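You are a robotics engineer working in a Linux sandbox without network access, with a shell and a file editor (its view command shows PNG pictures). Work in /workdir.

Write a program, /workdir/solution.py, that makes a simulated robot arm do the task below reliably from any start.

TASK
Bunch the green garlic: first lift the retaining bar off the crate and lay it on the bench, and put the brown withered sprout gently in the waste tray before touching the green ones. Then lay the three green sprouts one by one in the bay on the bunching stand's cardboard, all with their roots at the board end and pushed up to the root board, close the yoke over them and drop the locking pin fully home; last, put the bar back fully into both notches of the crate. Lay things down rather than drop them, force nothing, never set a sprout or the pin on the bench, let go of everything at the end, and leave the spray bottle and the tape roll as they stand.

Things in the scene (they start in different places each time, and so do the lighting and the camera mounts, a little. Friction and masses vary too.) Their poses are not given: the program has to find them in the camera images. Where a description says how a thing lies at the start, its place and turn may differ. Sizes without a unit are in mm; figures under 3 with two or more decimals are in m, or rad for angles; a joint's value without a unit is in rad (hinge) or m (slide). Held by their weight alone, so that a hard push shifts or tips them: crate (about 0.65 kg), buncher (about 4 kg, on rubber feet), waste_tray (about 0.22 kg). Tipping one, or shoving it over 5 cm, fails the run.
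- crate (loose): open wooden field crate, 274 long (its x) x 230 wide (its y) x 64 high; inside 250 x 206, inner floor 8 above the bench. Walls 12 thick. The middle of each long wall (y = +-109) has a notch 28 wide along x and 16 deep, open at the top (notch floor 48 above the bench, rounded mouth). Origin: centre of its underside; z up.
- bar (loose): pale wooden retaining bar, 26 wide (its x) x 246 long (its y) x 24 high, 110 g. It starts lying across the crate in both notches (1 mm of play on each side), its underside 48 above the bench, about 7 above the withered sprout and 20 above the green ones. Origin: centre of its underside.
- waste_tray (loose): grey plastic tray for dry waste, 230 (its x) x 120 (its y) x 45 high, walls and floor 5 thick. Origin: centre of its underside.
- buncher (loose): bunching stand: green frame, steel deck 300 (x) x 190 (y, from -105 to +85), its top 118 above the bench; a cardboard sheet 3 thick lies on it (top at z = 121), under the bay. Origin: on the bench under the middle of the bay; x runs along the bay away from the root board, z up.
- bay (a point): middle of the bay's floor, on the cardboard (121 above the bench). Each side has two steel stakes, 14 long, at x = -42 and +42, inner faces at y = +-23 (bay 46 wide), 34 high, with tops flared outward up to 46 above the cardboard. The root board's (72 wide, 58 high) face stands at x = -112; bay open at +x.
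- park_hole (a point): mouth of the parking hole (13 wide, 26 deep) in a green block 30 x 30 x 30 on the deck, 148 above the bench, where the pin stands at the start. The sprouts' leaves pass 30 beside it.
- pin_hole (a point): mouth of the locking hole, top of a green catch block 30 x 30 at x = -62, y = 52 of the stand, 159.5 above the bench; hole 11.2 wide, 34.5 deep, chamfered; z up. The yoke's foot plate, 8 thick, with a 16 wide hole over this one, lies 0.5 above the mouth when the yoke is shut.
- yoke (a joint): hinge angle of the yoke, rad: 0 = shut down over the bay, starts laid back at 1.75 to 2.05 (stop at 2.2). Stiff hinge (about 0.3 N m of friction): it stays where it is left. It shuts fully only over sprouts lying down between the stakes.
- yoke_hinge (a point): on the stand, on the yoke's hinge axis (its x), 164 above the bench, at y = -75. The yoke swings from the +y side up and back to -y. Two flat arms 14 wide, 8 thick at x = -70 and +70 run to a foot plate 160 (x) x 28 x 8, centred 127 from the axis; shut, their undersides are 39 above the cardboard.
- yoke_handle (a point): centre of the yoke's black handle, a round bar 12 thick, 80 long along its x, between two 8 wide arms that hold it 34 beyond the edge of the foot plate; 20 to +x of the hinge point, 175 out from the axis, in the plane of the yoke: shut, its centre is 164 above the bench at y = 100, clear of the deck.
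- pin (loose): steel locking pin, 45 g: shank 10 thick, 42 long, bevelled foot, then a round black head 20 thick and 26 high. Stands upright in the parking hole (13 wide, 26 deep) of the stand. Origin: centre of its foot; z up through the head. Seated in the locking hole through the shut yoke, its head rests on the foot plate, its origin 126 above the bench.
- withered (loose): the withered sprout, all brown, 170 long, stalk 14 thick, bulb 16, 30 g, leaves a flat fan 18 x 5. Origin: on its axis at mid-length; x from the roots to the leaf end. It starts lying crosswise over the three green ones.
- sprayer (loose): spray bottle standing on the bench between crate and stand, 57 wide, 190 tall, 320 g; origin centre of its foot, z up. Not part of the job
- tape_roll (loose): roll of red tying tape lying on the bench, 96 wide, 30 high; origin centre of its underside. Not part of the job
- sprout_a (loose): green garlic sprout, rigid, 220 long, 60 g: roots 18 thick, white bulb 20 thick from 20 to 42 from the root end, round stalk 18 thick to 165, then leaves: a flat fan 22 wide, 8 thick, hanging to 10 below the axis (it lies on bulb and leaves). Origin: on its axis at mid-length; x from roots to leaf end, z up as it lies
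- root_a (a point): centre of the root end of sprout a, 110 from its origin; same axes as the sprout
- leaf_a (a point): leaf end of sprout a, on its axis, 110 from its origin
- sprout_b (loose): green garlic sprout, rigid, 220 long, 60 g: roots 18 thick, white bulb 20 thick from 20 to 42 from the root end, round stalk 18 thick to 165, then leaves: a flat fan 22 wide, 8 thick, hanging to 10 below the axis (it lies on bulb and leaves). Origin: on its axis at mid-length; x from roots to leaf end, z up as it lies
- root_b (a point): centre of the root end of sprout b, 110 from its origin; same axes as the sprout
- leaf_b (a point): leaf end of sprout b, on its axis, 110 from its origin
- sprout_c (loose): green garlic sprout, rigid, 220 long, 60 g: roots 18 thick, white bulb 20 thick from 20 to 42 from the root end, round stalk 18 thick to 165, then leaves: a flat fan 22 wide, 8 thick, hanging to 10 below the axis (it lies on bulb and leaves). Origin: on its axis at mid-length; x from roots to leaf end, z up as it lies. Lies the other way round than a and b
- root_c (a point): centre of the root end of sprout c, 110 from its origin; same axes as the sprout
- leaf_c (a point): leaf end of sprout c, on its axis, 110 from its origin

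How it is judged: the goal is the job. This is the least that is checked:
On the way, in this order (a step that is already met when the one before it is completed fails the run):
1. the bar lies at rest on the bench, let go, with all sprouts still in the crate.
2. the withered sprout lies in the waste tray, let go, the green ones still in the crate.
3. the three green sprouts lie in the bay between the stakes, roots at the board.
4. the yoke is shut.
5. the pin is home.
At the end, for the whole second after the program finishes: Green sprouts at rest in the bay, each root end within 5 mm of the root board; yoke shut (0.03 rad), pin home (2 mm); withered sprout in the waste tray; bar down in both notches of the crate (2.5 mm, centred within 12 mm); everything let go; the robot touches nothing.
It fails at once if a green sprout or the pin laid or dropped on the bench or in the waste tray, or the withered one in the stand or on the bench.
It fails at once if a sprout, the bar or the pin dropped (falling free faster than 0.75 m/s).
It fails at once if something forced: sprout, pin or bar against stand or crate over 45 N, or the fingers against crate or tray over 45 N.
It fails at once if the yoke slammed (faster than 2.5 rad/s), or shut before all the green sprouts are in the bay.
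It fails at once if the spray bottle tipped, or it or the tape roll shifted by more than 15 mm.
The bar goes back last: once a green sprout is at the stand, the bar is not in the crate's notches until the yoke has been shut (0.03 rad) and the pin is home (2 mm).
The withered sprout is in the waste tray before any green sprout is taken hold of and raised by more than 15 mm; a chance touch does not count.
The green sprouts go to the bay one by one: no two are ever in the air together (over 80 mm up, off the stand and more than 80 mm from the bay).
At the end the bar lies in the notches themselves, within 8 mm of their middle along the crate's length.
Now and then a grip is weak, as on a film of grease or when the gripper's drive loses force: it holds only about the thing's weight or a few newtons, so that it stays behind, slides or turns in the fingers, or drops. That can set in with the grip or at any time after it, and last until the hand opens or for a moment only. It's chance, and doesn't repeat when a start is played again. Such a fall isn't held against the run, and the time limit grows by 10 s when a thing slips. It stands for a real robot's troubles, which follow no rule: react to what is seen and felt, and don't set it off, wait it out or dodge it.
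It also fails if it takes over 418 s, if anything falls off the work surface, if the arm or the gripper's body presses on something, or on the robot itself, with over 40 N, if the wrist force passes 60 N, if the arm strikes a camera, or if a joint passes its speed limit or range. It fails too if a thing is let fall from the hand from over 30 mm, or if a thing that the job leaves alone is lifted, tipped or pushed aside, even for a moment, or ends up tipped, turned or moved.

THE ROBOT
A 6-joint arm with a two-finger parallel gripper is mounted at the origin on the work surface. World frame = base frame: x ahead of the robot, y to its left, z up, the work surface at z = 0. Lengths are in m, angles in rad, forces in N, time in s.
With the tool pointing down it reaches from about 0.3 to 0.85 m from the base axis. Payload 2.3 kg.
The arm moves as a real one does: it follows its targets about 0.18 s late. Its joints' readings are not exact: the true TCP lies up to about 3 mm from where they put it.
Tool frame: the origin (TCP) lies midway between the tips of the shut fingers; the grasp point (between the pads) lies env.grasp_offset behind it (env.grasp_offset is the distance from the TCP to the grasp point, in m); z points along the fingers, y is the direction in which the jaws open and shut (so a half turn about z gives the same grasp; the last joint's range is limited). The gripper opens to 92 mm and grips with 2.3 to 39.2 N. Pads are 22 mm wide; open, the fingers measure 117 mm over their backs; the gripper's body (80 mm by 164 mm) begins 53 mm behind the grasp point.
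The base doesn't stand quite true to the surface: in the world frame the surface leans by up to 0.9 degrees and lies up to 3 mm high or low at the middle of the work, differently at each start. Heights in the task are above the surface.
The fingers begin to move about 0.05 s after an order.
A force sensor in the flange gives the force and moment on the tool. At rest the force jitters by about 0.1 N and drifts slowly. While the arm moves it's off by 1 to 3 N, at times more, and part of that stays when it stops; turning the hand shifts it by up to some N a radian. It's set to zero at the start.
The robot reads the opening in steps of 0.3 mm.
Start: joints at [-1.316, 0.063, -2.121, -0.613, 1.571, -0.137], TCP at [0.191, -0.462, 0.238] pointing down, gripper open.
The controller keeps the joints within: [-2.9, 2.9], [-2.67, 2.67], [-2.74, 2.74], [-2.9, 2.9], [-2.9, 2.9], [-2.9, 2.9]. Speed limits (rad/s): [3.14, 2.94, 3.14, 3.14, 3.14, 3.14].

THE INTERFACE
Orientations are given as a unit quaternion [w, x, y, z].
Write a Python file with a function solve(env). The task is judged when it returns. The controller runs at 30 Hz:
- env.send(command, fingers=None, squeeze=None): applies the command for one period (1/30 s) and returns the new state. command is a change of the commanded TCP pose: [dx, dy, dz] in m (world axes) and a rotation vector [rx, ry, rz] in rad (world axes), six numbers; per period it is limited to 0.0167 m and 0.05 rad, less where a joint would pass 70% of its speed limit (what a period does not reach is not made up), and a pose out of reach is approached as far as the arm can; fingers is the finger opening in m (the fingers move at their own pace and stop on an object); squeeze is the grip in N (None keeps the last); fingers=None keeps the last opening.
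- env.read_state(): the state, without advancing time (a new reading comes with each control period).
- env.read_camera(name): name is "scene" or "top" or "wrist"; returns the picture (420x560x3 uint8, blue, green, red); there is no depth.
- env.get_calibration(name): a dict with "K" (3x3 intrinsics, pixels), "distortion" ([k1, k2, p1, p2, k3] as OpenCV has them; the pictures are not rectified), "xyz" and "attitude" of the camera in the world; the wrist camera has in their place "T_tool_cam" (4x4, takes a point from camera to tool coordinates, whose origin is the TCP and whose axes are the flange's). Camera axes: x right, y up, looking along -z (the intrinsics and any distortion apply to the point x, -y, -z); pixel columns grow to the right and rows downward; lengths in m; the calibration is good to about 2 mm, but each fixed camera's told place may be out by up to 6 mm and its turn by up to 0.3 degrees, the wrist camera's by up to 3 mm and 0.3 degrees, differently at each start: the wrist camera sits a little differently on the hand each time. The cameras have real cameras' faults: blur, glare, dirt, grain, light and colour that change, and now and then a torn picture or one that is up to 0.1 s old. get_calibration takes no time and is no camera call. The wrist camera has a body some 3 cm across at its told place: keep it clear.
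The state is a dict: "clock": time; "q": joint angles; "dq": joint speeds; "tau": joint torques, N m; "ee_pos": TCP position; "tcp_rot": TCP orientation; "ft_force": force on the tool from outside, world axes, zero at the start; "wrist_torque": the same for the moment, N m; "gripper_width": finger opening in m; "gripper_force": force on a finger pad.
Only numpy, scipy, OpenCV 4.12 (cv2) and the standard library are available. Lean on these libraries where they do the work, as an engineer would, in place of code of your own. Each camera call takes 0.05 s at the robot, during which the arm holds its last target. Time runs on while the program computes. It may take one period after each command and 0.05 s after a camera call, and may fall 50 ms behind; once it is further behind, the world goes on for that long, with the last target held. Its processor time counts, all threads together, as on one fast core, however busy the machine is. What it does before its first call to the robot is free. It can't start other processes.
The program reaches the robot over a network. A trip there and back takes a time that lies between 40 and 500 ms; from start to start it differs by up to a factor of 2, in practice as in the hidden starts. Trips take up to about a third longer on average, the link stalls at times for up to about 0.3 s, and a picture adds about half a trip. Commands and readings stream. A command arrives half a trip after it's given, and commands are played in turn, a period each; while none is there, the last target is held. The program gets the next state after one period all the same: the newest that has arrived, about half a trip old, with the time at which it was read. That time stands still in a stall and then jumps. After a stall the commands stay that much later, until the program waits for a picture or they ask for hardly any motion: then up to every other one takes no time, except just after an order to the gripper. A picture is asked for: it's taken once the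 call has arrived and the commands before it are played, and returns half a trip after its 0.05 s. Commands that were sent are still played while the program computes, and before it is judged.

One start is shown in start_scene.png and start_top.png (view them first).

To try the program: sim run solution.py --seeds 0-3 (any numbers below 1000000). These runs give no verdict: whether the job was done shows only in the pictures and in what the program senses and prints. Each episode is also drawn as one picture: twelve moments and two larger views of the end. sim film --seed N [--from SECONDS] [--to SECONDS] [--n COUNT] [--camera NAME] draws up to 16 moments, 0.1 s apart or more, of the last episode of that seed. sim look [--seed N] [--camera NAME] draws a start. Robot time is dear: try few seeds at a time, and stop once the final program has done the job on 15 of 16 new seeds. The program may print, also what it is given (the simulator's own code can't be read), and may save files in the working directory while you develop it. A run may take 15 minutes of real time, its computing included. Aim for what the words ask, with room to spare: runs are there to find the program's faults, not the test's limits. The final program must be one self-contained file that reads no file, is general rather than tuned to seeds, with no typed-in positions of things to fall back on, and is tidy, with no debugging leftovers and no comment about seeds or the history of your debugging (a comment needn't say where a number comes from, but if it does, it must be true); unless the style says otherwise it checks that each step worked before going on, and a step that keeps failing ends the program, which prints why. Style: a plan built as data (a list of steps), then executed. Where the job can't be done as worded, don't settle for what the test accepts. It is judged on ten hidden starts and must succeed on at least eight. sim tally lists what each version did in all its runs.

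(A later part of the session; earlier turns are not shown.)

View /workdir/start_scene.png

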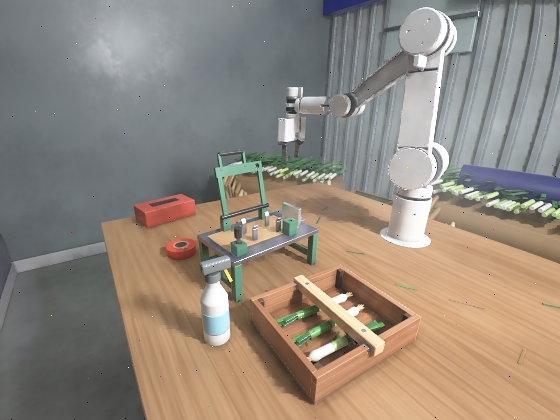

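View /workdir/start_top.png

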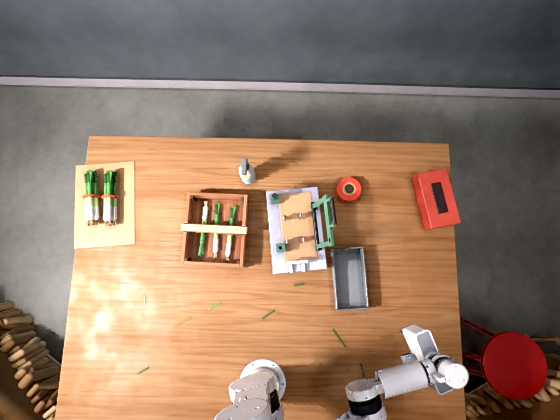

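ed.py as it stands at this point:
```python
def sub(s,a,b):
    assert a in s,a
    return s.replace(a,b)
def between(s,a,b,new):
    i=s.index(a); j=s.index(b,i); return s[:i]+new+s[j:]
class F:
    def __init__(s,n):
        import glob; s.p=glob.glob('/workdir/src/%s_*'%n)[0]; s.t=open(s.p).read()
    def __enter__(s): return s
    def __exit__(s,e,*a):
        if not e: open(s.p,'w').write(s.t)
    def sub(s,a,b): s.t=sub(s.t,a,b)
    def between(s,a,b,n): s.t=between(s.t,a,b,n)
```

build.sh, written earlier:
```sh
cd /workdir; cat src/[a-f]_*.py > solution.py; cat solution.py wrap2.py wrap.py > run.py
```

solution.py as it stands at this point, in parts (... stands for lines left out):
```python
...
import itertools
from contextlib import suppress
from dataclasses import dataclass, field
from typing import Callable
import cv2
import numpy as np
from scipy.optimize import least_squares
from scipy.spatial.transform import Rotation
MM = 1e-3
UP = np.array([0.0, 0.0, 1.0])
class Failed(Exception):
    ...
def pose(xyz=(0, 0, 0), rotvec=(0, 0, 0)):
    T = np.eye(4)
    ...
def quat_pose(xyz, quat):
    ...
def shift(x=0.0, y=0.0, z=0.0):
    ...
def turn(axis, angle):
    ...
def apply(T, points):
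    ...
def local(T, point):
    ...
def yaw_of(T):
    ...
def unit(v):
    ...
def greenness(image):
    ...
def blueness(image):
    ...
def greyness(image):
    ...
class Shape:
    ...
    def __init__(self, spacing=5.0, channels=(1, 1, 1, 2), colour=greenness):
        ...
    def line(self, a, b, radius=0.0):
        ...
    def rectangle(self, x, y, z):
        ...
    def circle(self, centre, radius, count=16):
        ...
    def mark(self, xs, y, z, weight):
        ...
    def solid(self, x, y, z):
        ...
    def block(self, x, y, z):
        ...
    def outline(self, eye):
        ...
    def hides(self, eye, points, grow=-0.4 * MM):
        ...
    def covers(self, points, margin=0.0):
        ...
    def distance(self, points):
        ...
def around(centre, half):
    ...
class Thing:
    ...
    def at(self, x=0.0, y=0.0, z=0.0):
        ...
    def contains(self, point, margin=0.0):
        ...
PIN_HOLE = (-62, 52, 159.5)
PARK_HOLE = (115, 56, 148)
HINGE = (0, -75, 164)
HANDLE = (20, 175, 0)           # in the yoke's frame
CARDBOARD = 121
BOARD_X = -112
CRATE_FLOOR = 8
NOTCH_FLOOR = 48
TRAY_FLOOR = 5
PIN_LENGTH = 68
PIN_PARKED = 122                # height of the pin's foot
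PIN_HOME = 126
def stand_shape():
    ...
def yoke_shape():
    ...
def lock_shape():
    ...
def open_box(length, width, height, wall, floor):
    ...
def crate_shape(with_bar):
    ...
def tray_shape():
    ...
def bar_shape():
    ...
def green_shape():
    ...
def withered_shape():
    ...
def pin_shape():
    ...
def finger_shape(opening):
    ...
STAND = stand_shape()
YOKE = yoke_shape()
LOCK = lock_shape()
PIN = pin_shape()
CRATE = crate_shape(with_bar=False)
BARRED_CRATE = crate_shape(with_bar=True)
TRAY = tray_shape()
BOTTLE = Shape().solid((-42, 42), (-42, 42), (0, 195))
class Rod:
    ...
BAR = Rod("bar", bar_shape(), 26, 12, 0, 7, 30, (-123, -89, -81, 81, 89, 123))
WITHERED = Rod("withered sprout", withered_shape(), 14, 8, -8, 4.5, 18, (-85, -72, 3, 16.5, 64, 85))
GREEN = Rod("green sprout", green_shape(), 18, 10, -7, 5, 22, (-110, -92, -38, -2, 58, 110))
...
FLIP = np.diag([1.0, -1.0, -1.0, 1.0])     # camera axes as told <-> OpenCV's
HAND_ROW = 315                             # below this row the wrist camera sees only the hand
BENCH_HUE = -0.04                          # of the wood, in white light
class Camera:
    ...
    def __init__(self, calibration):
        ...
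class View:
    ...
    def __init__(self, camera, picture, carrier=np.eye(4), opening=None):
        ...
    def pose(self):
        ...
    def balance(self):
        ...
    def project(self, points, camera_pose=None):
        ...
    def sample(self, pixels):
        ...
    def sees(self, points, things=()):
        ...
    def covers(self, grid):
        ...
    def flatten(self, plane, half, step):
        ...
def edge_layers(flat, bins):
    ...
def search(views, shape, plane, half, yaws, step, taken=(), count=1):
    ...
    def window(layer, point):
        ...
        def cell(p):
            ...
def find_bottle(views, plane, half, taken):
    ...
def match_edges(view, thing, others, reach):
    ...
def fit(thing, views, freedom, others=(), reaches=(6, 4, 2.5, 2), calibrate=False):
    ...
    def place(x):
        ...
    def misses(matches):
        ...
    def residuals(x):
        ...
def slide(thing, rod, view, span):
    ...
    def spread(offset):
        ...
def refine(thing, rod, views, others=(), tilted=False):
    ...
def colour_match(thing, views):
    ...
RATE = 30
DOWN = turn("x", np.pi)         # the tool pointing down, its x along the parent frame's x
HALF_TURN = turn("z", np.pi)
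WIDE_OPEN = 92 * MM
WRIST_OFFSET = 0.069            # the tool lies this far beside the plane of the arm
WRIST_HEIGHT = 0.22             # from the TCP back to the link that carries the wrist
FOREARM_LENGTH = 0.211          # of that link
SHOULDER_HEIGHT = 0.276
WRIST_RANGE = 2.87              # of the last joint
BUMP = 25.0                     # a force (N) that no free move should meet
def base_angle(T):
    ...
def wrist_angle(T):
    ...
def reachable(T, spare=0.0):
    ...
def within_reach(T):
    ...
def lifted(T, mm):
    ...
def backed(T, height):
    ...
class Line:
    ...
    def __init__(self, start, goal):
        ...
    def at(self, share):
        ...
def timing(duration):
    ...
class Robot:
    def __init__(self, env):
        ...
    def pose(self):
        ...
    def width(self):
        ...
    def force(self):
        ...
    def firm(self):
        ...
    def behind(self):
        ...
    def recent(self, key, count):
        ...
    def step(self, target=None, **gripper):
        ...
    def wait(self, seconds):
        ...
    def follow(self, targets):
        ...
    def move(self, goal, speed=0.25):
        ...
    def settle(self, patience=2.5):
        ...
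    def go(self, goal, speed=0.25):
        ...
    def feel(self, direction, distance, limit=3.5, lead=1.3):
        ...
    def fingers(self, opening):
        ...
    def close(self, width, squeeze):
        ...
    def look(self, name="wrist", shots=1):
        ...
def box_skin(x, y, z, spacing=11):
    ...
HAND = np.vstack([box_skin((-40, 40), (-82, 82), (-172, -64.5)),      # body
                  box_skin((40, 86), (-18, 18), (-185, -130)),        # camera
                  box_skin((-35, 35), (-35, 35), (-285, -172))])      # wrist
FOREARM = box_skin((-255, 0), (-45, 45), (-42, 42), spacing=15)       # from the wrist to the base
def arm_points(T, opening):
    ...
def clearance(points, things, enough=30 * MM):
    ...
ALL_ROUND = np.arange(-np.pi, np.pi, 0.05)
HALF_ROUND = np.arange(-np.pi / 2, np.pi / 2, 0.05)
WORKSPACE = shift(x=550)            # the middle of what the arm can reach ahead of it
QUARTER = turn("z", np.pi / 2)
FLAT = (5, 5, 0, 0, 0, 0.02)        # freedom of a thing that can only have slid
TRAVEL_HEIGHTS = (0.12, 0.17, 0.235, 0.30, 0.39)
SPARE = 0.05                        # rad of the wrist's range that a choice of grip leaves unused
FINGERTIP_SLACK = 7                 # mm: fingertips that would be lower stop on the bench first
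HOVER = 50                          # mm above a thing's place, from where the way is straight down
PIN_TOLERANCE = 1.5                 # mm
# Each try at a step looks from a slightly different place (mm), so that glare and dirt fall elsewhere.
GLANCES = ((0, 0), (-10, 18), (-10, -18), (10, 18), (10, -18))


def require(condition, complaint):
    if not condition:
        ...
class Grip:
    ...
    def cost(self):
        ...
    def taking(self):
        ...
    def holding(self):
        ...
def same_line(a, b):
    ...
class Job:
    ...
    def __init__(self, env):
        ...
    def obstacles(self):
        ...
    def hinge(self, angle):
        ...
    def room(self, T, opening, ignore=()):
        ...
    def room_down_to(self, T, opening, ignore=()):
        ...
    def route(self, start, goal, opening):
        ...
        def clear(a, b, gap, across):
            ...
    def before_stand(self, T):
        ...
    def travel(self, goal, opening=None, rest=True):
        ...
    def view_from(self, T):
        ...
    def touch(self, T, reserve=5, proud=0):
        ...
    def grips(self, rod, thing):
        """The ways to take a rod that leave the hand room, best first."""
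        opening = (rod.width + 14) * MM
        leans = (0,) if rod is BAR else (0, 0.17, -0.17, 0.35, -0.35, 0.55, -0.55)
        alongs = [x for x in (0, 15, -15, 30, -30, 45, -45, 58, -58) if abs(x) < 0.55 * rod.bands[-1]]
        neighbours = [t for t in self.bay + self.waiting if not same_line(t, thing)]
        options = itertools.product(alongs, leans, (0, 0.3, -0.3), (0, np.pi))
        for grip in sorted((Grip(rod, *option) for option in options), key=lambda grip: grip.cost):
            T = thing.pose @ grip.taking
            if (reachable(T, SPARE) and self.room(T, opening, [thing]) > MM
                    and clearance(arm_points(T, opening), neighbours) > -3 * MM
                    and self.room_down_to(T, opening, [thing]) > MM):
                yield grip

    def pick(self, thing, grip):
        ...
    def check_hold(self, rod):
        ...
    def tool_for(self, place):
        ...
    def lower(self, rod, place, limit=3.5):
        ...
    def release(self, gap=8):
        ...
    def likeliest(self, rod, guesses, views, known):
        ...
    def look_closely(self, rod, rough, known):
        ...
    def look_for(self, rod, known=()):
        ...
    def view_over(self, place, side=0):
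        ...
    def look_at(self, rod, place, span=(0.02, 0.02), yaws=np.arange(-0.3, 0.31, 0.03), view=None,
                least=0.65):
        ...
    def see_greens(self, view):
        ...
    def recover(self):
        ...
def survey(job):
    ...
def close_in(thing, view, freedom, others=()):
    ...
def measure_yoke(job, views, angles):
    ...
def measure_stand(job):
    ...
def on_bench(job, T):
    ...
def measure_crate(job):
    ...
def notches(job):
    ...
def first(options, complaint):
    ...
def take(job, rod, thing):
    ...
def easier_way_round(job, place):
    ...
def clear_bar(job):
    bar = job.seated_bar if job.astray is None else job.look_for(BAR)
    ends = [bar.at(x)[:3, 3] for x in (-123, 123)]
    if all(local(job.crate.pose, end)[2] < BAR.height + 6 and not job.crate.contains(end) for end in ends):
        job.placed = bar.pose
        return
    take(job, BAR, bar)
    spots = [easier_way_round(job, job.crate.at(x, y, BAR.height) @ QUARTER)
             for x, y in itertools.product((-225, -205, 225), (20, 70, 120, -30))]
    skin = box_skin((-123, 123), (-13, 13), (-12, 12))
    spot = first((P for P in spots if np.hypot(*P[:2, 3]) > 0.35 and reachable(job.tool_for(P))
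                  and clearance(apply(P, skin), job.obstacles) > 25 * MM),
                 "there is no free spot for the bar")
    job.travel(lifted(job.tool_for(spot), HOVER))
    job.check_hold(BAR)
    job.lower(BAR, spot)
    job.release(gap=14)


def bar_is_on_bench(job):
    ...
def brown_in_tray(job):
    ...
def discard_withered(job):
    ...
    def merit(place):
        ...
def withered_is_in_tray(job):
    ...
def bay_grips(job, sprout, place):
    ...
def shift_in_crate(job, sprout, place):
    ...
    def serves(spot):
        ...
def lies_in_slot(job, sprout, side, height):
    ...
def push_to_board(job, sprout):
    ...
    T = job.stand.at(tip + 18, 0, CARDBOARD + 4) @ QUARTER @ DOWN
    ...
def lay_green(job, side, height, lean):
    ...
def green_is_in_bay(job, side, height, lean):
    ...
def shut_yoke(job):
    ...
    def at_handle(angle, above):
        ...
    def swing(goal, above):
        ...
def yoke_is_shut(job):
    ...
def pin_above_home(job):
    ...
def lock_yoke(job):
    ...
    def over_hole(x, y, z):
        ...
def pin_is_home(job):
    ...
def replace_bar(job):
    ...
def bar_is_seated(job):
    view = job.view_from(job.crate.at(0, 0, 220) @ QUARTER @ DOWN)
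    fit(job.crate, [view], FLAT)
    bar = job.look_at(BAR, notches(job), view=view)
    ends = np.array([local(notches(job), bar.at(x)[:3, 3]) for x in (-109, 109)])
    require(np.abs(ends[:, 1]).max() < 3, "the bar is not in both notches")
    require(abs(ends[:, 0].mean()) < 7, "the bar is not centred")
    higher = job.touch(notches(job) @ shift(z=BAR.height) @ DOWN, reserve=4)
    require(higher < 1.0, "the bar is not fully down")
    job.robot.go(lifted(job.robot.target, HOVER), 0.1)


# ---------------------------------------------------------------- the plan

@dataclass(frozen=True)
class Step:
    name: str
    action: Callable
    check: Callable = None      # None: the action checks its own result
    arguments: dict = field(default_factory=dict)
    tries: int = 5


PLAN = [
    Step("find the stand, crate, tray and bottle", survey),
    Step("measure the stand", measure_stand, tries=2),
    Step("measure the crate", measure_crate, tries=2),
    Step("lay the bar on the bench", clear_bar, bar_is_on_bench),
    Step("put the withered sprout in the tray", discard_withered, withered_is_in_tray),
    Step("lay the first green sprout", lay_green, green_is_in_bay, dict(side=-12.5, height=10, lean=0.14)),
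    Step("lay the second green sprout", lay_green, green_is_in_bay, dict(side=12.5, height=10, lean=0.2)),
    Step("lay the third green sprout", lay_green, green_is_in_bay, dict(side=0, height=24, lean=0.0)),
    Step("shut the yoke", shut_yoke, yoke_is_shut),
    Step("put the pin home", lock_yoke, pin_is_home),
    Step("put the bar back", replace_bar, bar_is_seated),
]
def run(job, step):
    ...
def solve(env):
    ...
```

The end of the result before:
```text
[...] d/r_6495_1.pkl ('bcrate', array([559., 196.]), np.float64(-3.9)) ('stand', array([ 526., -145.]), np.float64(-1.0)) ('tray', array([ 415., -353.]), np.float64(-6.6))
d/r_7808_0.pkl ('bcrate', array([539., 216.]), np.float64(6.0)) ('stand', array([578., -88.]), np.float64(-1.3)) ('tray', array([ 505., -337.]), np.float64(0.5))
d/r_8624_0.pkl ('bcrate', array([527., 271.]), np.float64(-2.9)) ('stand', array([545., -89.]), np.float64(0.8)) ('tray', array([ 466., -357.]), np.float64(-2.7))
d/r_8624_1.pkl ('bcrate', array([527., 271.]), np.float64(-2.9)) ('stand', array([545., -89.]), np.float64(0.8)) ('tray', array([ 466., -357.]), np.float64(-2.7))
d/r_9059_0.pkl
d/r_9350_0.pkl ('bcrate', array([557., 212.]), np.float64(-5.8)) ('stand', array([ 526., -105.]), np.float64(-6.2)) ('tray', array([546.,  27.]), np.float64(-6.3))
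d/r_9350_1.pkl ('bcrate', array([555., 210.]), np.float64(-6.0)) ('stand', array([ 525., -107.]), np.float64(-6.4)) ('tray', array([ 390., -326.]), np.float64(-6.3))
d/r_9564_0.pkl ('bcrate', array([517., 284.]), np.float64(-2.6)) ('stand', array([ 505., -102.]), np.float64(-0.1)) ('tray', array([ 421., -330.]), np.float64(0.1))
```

```bash
cd /workdir && cat > sweep.py <<'E'
import sys,collections,traceback
exec(open('solution.py').read())
class R(Robot):
    def __init__(s,env): s.target=shift(550,0,530)@DOWN; s.w=WIDE_OPEN; s.held_width=None; s.bad=[]
    pose=property(lambda s:s.target); width=property(lambda s:s.w); firm=True
    def step(s,target=None,fingers=None,squeeze=None):
        if target is not None: s.target=target
        if fingers is not None: s.w=fingers
    def move(s,goal,speed=0):
        if abs(wrist_angle(goal))>2.89: s.bad.append('wrist')
        s.target=goal
    go=move
    def follow(s,ts):
        for t in ts: s.target=t
    def settle(s,*a): return True
    def wait(s,*a): pass
    def feel(s,d,dist,*a,**k): s.target=pose(d*MM*max(dist-4,0))@s.target; return sys._getframe(1).f_code.co_name!='lock_yoke'
    def fingers(s,o): s.w=o
    def close(s,w,q): s.w=w*MM
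    def look(s,*a,**k): return type('V',(),dict(carrier=s.target))
Robot=R
fit=lambda *a,**k:1.0; close_in=lambda *a,**k:1.0; colour_match=lambda *a:1.0; refine=fit
def measure_yoke(job,views,angles):
    job.yoke_angle=job.true_yoke if angles[0]>1 else 0; job.yoke=Thing(YOKE,job.hinge(job.true_yoke if angles[0]>1 else 0))
def brown_in_tray(job): job.view_over(job.tray.at(z=13)); return True
def look_at(s,rod,place,span=0,yaws=0,view=None,least=0):
    view or s.view_over(place)
    t=Thing(rod.shape,s.wit if rod is WITHERED else place)
    for side in(-45,45):
        keep=s.robot.target; s.view_over(t.pose,side); s.robot.target=keep
    return t
Job.look_at=look_at
def see(s,v):
    if not s.bay and not s.waiting: s.waiting=list(s.greens)
Job.see_greens=see
Job.check_hold=lambda s,r:None
_t=Job.touch
def touch(s,*a,**k): _t(s,*a,**k); return 0.0
Job.touch=touch
def yoke_is_shut(job):
    job.view_from(job.stand.at(-10,30,290)@DOWN); job.yoke_angle,job.yoke.pose=0.,job.hinge(0.)
import dataclasses
PL=[dataclasses.replace(p,check=yoke_is_shut) if p.name=='shut the yoke' else p for p in PLAN[1:]]
def one(seed):
    g=np.random.default_rng(seed); u=g.uniform
    while True:
        P=lambda x,y,a:shift(u(*x),u(*y))@turn('z',np.radians(u(-a,a)))
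        c,s,t=Thing(BARRED_CRATE,P((505,600),(190,300),7.5)),Thing(STAND,P((500,600),(-170,-75),8)),Thing(TRAY,P((385,525),(-400,-315),9))
        b=Thing(BOTTLE,P((590,740),(20,160),0))
        tp=apply(t.pose,box_skin((-115,115),(-60,60),(0,45)))
        deck=Thing(Shape().solid((-150,150),(-105,85),(0,120)),s.pose)
        if clearance(tp,[deck],.1)<.035: continue
        if clearance(apply(c.pose,box_skin((-137,137),(-115,115),(0,60))),[deck],.2)<.095: continue
        if clearance(b.at(z=30)[None,:3,3],[deck,c],.2)<.055: continue
        break
    job=Job(None); job.crate,job.stand,job.tray,job.bottle=c,s,t,b; job.true_yoke=u(1.75,2.05); job.yoke=Thing(YOKE,job.hinge(1.9))
    job.greens=[Thing(GREEN.shape,c.at(u(-6,6),y+u(-5,5),18)@turn('z',u(-.06,.06)+e)) for y,e in((0,0),(52,0),(-52,np.pi))]
    job.wit=c.at(u(-10,10),u(-5,5),34)@turn('z',np.pi/2+u(-.2,.2)+np.pi*(u()<.3))
    for st in PL:
        job.astray=job.taken_from=job.placed=None
        try:
            st.action(job,**st.arguments)
            if st.check: st.check(job,**st.arguments)
        except Failed as e:
            return seed,st.name,str(e),traceback.extract_tb(sys.exc_info()[2])[-3].name,[(x.pose[:2,3]*1000).round() for x in(c,s,t,b)]
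    return (seed,'bad',job.robot.bad) if job.robot.bad else None
if __name__=='__main__':
    from multiprocessing import Pool
    r=[x for x in Pool().map(one,range(int(sys.argv[1]),int(sys.argv[2]))) if x]
    print(collections.Counter(x[1:4] if len(x)>3 else x[1] for x in r))
    for x in r[:25]: print(*x)
E
nproc; time OMP_NUM_THREADS=1 OPENBLAS_NUM_THREADS=1 python3 sweep.py 0 300
```

```text
4
Counter({('lay the bar on the bench', 'there is no clear way for the hand', 'clear_bar'): 4, ('lay the third green sprout', 'there is no room to take the green sprout', 'shift_in_crate'): 1})
18 lay the bar on the bench there is no clear way for the hand clear_bar [array([510., 192.]), array([ 575., -138.]), array([ 433., -380.]), array([731., 151.])]
61 lay the bar on the bench there is no clear way for the hand clear_bar [array([523., 199.]), array([ 563., -122.]), array([ 422., -359.]), array([716., 157.])]
162 lay the bar on the bench there is no clear way for the hand clear_bar [array([512., 216.]), array([ 581., -170.]), array([ 419., -382.]), array([678.,  49.])]
211 lay the bar on the bench there is no clear way for the hand clear_bar [array([507., 236.]), array([ 556., -135.]), array([ 413., -396.]), array([647.,  71.])]
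255 lay the third green sprout there is no room to take the green sprout shift_in_crate [array([590., 257.]), array([ 562., -120.]), array([ 390., -358.]), array([619.,  85.])]

real	2m57.005s
user	11m30.348s
sys	0m0.137s
```

```bash
cd /workdir && python3 - <<'E'
from ed import *
with F('f') as f:
    f.sub("np.hypot(*P[:2, 3]) > 0.35 and","np.hypot(*P[:2, 3]) > NEAREST_SPOT and")
with F('e') as f:
    f.sub("PIN_TOLERANCE =","NEAREST_SPOT = 0.39                 # from the base; any nearer, the arm is all but folded up over it\nPIN_TOLERANCE =")
E
sh build.sh; awk 'length>110' solution.py; cat > t3.py <<'E'
exec(open('sweep.py').read().split("if __name__")[0])
_tk=take
def take(job,rod,thing):
    if not list(itertools.islice(job.grips(rod,thing),1)):
        print(local(job.crate.pose,thing.pose[:3,3]),local(job.crate.pose,job.bottle.pose[:3,3]),local(job.crate.pose,job.stand.pose[:3,3]))
        for al in (0,-30,30):
          for lean in (0,.17,-.17,.35,-.35,.55,-.55):
            for fl in (0,np.pi):
                T=thing.pose@Grip(rod,al,lean,0,fl).taking
                print(al,lean,round(fl),reachable(T,SPARE),[round(float(clearance(arm_points(T,.032),[o]))*1000) for o in job.obstacles],round(job.room_down_to(T,.032)*1000))
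    _tk(job,rod,thing)
print([one(s) for s in (18,61,162,211,255)])
E
python3 t3.py
```

```text
[ -2.11107273 -52.92182956  18.        ] [  25.38746758 -172.64364286    0.        ] [ -37.51171193 -375.1830089     0.        ]
0 0 0 False [30, 30, 5, 30, -5, 30] -5
0 0 3 True [30, 30, 5, 30, -5, 30] -5
0 0.17 0 False [30, 30, 1, 30, 5, 30] 1
0 0.17 3 True [30, 30, 1, 30, 5, 30] 1
0 -0.17 0 False [30, 30, 1, 30, -29, 30] -29
0 -0.17 3 True [30, 30, 1, 30, -29, 30] -29
0 0.35 0 False [30, 30, -3, 30, 20, 30] -3
0 0.35 3 True [30, 30, -3, 30, 20, 30] -3
0 -0.35 0 False [30, 30, -3, 30, -38, 30] -38
0 -0.35 3 True [30, 30, -3, 30, -38, 30] -38
0 0.55 0 True [30, 30, -3, 30, 30, 30] -3
0 0.55 3 True [30, 30, -3, 30, 30, 30] -3
0 -0.55 0 False [30, 30, -6, 30, -41, 30] -41
0 -0.55 3 True [30, 30, -6, 30, -41, 30] -41
-30 0 0 False [30, 30, 5, 30, -5, 30] -5
-30 0 3 True [30, 30, 5, 30, -5, 30] -5
-30 0.17 0 False [30, 30, 1, 30, 6, 30] 1
-30 0.17 3 True [30, 30, 1, 30, 6, 30] 1
-30 -0.17 0 False [30, 30, 1, 30, -29, 30] -29
-30 -0.17 3 True [30, 30, 1, 30, -29, 30] -29
-30 0.35 0 False [30, 30, -3, 30, 20, 30] -3
-30 0.35 3 True [30, 30, -3, 30, 20, 30] -3
-30 -0.35 0 False [30, 30, -3, 30, -38, 30] -38
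-30 -0.35 3 True [30, 30, -3, 30, -38, 30] -38
-30 0.55 0 True [30, 30, -3, 30, 30, 30] -3
-30 0.55 3 True [30, 30, -3, 30, 30, 30] -3
-30 -0.55 0 False [30, 30, -5, 30, -41, 30] -41
-30 -0.55 3 True [30, 30, -5, 30, -41, 30] -41
30 0 0 False [30, 30, 5, 30, -5, 30] -5
30 0 3 True [30, 30, 5, 30, -5, 30] -5
30 0.17 0 False [30, 30, 1, 30, 5, 30] 1
30 0.17 3 True [30, 30, 1, 30, 5, 30] 1
30 -0.17 0 False [30, 30, 1, 30, -29, 30] -29
30 -0.17 3 True [30, 30, 1, 30, -29, 30] -29
30 0.35 0 False [30, 30, -3, 30, 20, 30] -3
30 0.35 3 True [30, 30, -3, 30, 20, 30] -3
30 -0.35 0 False [30, 30, -5, 30, -38, 30] -38
30 -0.35 3 True [30, 30, -5, 30, -38, 30] -38
30 0.55 0 True [30, 30, -3, 30, 30, 30] -3
30 0.55 3 True [30, 30, -3, 30, 30, 30] -3
30 -0.55 0 False [30, 30, -6, 30, -38, 30] -38
30 -0.55 3 True [30, 30, -6, 30, -38, 30] -38
[None, None, None, None, (255, 'lay the third green sprout', 'there is no room to take the green sprout', 'take', [array([590., 257.]), array([ 562., -120.]), array([ 390., -358.]), array([619.,  85.])])]
```

```bash
cd /workdir && python3 - <<'E'
from ed import *
with F('e') as f:
    f.sub("(0, 0.17, -0.17, 0.35","(0, 0.14, -0.14, 0.35")
E
sh build.sh; sed -i 's/job.astray=job.taken_from=job.placed=None$/job.astray=job.taken_from=job.placed=None; job.glance=GLANCES[g.integers(5)]/' sweep.py; time OMP_NUM_THREADS=1 OPENBLAS_NUM_THREADS=1 python3 sweep.py 250 1050
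```

```text
Counter()

real	8m36.732s
user	33m34.984s
sys	0m0.356s
```

```bash
cd /workdir && md5sum solution.py; sim run solution.py --seeds 214,300-303 | grep -v "  done: "
```

```text
c25938028a8308d56f2b4772a69dcd9c  solution.py
seed 214: ran (308.34 s, 3.87 s of it while the program computed)
  peaks (forces smoothed over 0.04 s; joint_speed as a share of its limit): {'wrist_N': 19.08, 'joint_speed': 0.46}
  printed:
    The job is done.
seed 300: ran (278.57 s, 2.96 s of it while the program computed)
  peaks (forces smoothed over 0.04 s; joint_speed as a share of its limit): {'wrist_N': 16.61, 'joint_speed': 0.48}
  printed:
    The job is done.
seed 301: ran (305.88 s, 4.16 s of it while the program computed)
  peaks (forces smoothed over 0.04 s; joint_speed as a share of its limit): {'wrist_N': 15.99, 'joint_speed': 0.48}
  printed:
     157.7 s  lay the third green sprout, try 1: it slipped out of the fingers
    The job is done.
seed 302: ran (273.82 s, 3.31 s of it while the program computed)
  peaks (forces smoothed over 0.04 s; joint_speed as a share of its limit): {'wrist_N': 15.64, 'joint_speed': 0.45}
  printed:
    The job is done.
seed 303: ran (308.83 s, 3.36 s of it while the program computed)
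  peaks (forces smoothed over 0.04 s; joint_speed as a share of its limit): {'wrist_N': 17.42, 'joint_speed': 0.46}
  printed:
    The job is done.
seed 214 drawn, picture: /workdir/pics/film_57_214.png
seed 300 drawn, picture: /workdir/pics/film_57_300.png
seed 301 drawn, picture: /workdir/pics/film_57_301.png
seed 302 drawn, picture: /workdir/pics/film_57_302.png
seed 303 drawn, picture: /workdir/pics/film_57_303.png
5 run
```

```bash
cd /workdir && sim run solution.py --seeds 304-307 | grep -v "  done: "
```

```text
seed 304: ran (286.81 s, 3.13 s of it while the program computed)
  peaks (forces smoothed over 0.04 s; joint_speed as a share of its limit): {'wrist_N': 15.68, 'joint_speed': 0.45}
  printed:
    The job is done.
seed 305: ran (288.28 s, 3.29 s of it while the program computed)
  peaks (forces smoothed over 0.04 s; joint_speed as a share of its limit): {'wrist_N': 16.25, 'joint_speed': 0.48}
  printed:
    The job is done.
seed 306: ran (319.32 s, 3.23 s of it while the program computed)
  peaks (forces smoothed over 0.04 s; joint_speed as a share of its limit): {'wrist_N': 16.43, 'joint_speed': 0.46}
  printed:
    The job is done.
seed 307: ran (292.21 s, 3.17 s of it while the program computed)
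  peaks (forces smoothed over 0.04 s; joint_speed as a share of its limit): {'wrist_N': 16.96, 'joint_speed': 0.45}
  printed:
      94.9 s  put the withered sprout in the tray, try 1: the withered sprout is not in the tray
    The job is done.
seed 304 drawn, picture: /workdir/pics/film_61_304.png
seed 305 drawn, picture: /workdir/pics/film_61_305.png
seed 306 drawn, picture: /workdir/pics/film_61_306.png
seed 307 drawn, picture: /workdir/pics/film_61_307.png
4 run
```

```bash
cd /workdir && sim film --seed 307 --from 84 --to 106 --n 12 --camera wrist
```

View /workdir/pics/part_7_307.png

```text
picture: /workdir/pics/part_7_307.png
```

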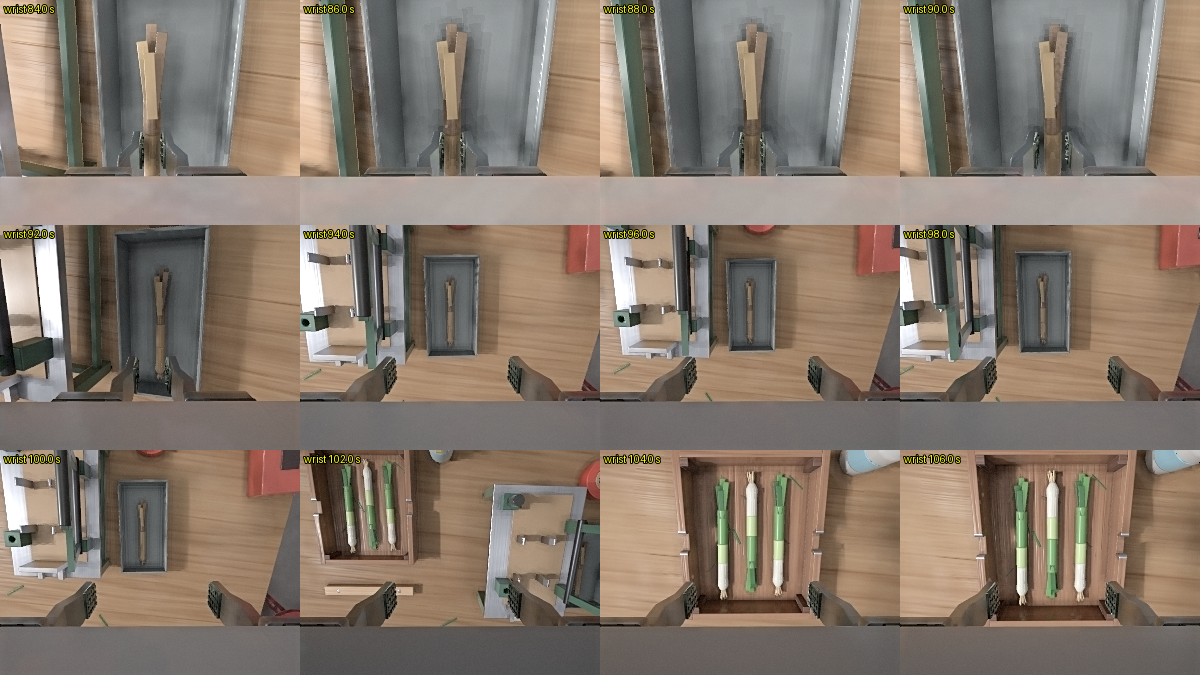

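```bash
cd /workdir && sim run solution.py --seeds 308-311 | grep -v "  done: "
```

```text
seed 308: ran (301.07 s, 3.47 s of it while the program computed)
  peaks (forces smoothed over 0.04 s; joint_speed as a share of its limit): {'wrist_N': 15.51, 'joint_speed': 0.45}
  printed:
    The job is done.
seed 309: ran (286.88 s, 3.8 s of it while the program computed)
  peaks (forces smoothed over 0.04 s; joint_speed as a share of its limit): {'wrist_N': 17.06, 'joint_speed': 0.45}
  printed:
    The job is done.
seed 310: ran (302.22 s, 3.56 s of it while the program computed)
  peaks (forces smoothed over 0.04 s; joint_speed as a share of its limit): {'wrist_N': 12.88, 'joint_speed': 0.44}
  printed:
    The job is done.
seed 311: ran (274.6 s, 3.45 s of it while the program computed)
  peaks (forces smoothed over 0.04 s; joint_speed as a share of its limit): {'wrist_N': 15.85, 'joint_speed': 0.45}
  printed:
    The job is done.
seed 308 drawn, picture: /workdir/pics/film_65_308.png
seed 309 drawn, picture: /workdir/pics/film_65_309.png
seed 310 drawn, picture: /workdir/pics/film_65_310.png
seed 311 drawn, picture: /workdir/pics/film_65_311.png
4 run
```

```bash
cd /workdir && sim run solution.py --seeds 312-315 | grep -v "  done: "; sim tally | tail -12; md5sum solution.py
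```

```text
seed 312: ran (307.8 s, 3.36 s of it while the program computed)
  peaks (forces smoothed over 0.04 s; joint_speed as a share of its limit): {'wrist_N': 19.19, 'joint_speed': 0.46}
  printed:
    The job is done.
seed 313: ran (299.19 s, 3.59 s of it while the program computed)
  peaks (forces smoothed over 0.04 s; joint_speed as a share of its limit): {'wrist_N': 17.17, 'joint_speed': 0.46}
  printed:
     229.2 s  put the pin home, try 1: the grip is weak
    The job is done.
seed 314: ran (365.7 s, 4.88 s of it while the program computed)
  peaks (forces smoothed over 0.04 s; joint_speed as a share of its limit): {'wrist_N': 20.69, 'joint_speed': 0.47}
  printed:
     106.6 s  lay the first green sprout, try 1: the grip has gone weak
     227.8 s  lay the third green sprout, try 1: the sprout is not in its place between the stakes
    The job is done.
seed 315: ran (322.14 s, 3.76 s of it while the program computed)
  peaks (forces smoothed over 0.04 s; joint_speed as a share of its limit): {'wrist_N': 15.69, 'joint_speed': 0.46}
  printed:
     142.6 s  lay the second green sprout, try 1: the grip has gone weak
    The job is done.
seed 312 drawn, picture: /workdir/pics/film_69_312.png
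seed 313 drawn, picture: /workdir/pics/film_69_313.png
seed 314 drawn, picture: /workdir/pics/film_69_314.png
seed 315 drawn, picture: /workdir/pics/film_69_315.png
4 run
version 13, run2.py: 1 runs, on seeds 7; peak wrist force 1 N, highest fall 0 mm, largest shift of a thing to be left alone 0 mm
version 14, run2.py: 1 runs, on seeds 7; peak wrist force 14 N, highest fall 42 mm, largest shift of a thing to be left alone 0 mm
version 15, run.py: 1 runs, on seeds 3; peak wrist force 18 N, highest fall 1 mm, largest shift of a thing to be left alone 0 mm
version 16, solution.py: 4 runs, on seeds 100-103; peak wrist force 18 N, highest fall 18 mm, largest shift of a thing to be left alone 0 mm
version 17, solution.py: 4 runs, on seeds 102,104-106; peak wrist force 16 N, highest fall 0 mm, largest shift of a thing to be left alone 0 mm
version 18, run.py: 1 runs, on seeds 102; peak wrist force 15 N, highest fall 0 mm, largest shift of a thing to be left alone 0 mm
version 19, run.py: 4 runs, on seeds 102,107-109; peak wrist force 16 N, highest fall 0 mm, largest shift of a thing to be left alone 0 mm
version 20, solution.py: 4 runs, on seeds 200-203; peak wrist force 22 N, highest fall 0 mm, largest shift of a thing to be left alone 0 mm
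version 21, run2.py: 1 runs, on seeds 203; peak wrist force 16 N, highest fall 0 mm, largest shift of a thing to be left alone 0 mm
version 22, run2.py: 1 runs, on seeds 203; peak wrist force 16 N, highest fall 0 mm, largest shift of a thing to be left alone 0 mm
version 23, solution.py: 12 runs, on seeds 204-215; peak wrist force 18 N, highest fall 5 mm, largest shift of a thing to be left alone 0 mm
version 24, solution.py as it stands: 17 runs, on seeds 214,300-315; peak wrist force 21 N, highest fall 5 mm, largest shift of a thing to be left alone 0 mm
c25938028a8308d56f2b4772a69dcd9c  solution.py
```

```bash
cd /workdir && python3 - <<'E'
import cv2,glob,numpy as np
I=[]
for s in range(300,316):
    im=cv2.imread(sorted(glob.glob(f'pics/film_*_{s}.png'))[-1])[845:1015,750:1040]
    im=cv2.resize(im,None,fx=1.7,fy=1.7,interpolation=cv2.INTER_CUBIC); cv2.putText(im,str(s),(4,20),0,.7,(0,255,255),2); I.append(im)
cv2.imwrite('d/ends.png',np.vstack([np.hstack(I[i:i+4]) for i in range(0,16,4)]))
E
sim film --seed 314 --from 216 --to 306 --n 16 --camera wrist
```

View /workdir/d/ends.png

View /workdir/pics/part_8_314.png

```text
picture: /workdir/pics/part_8_314.png
```

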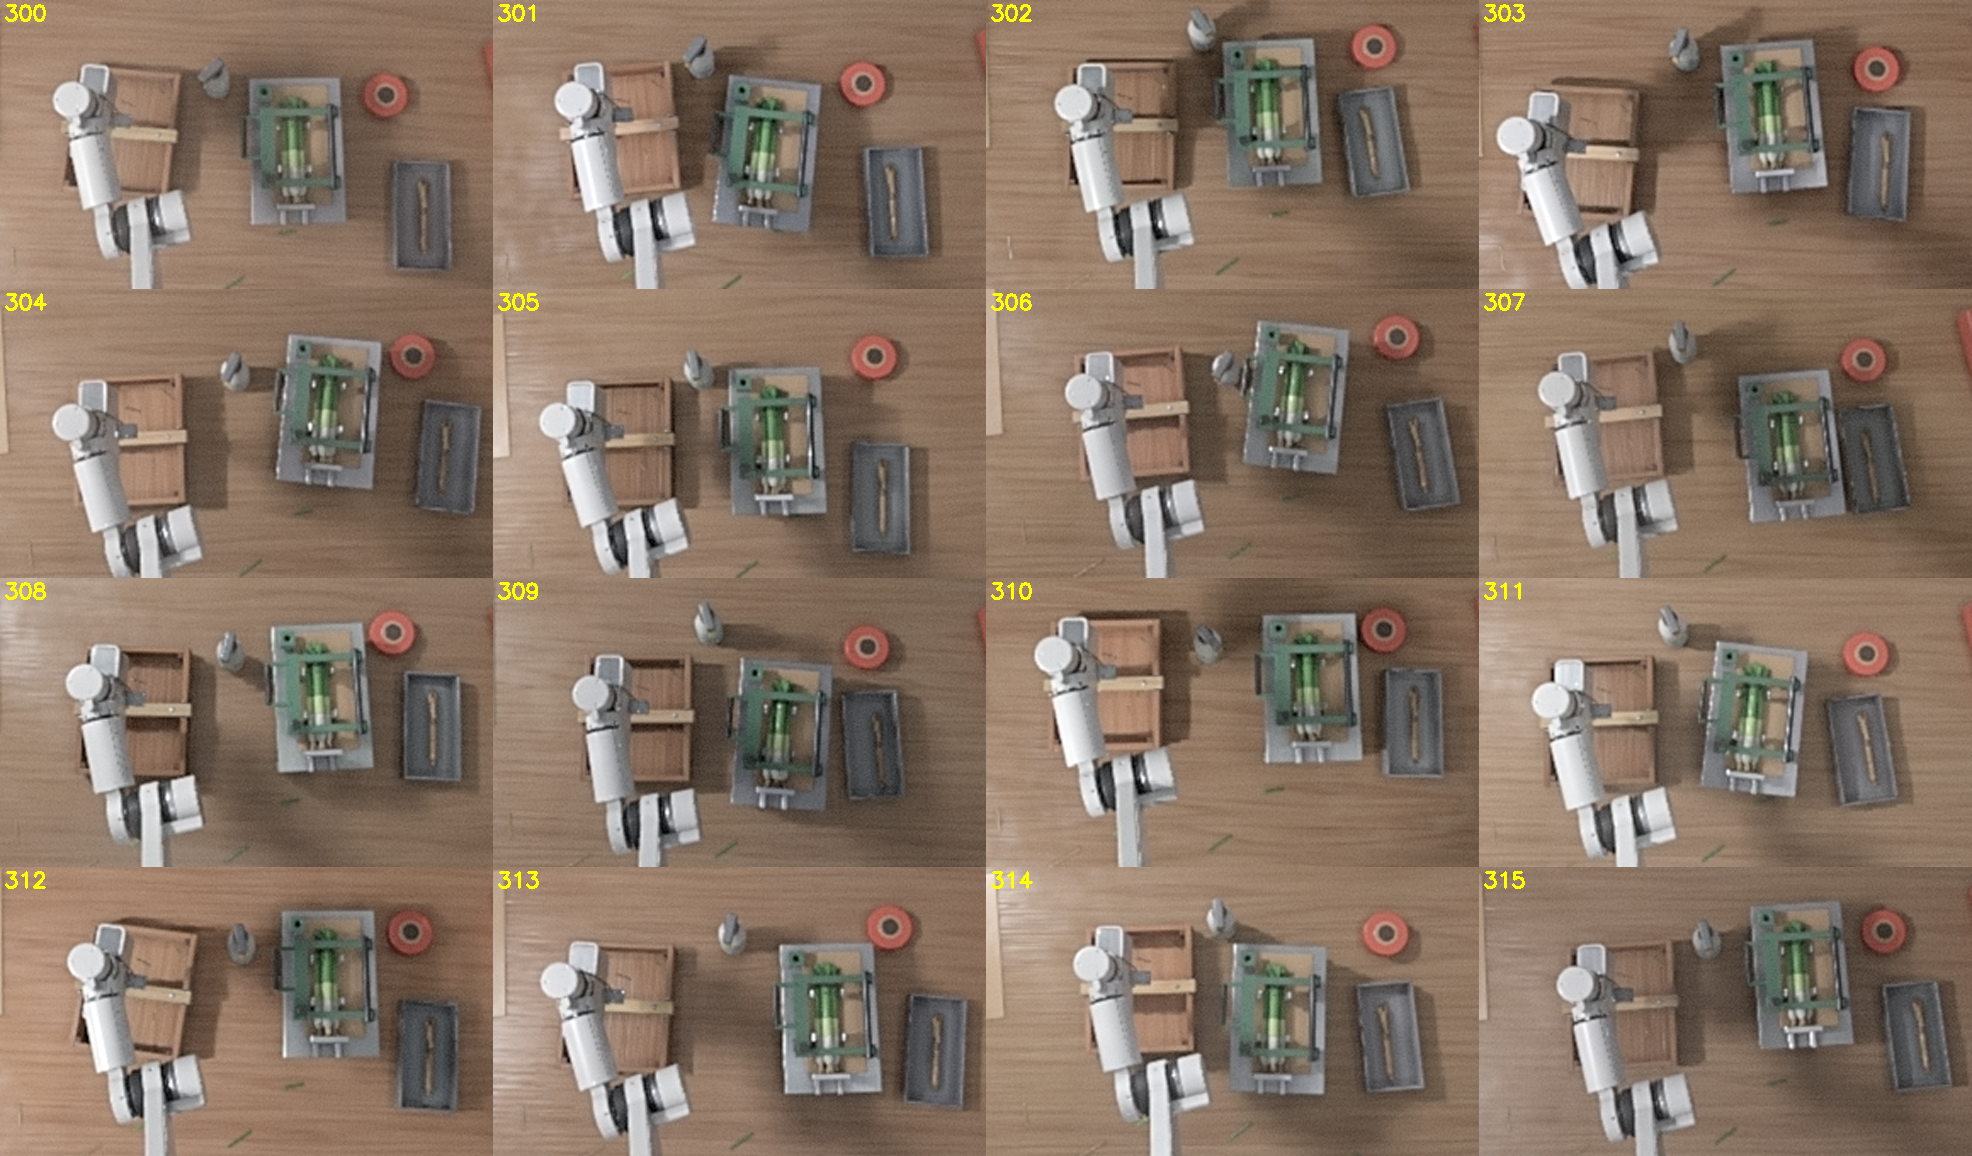

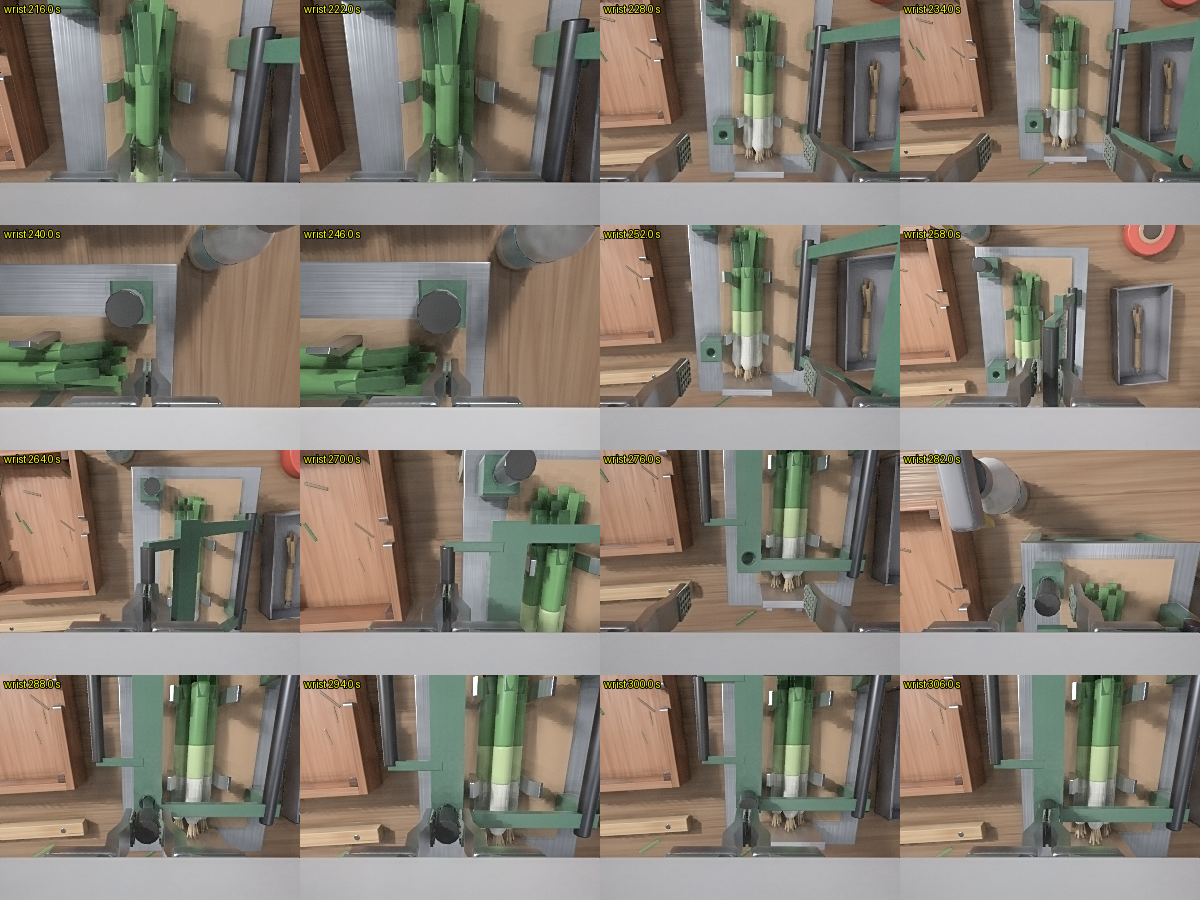

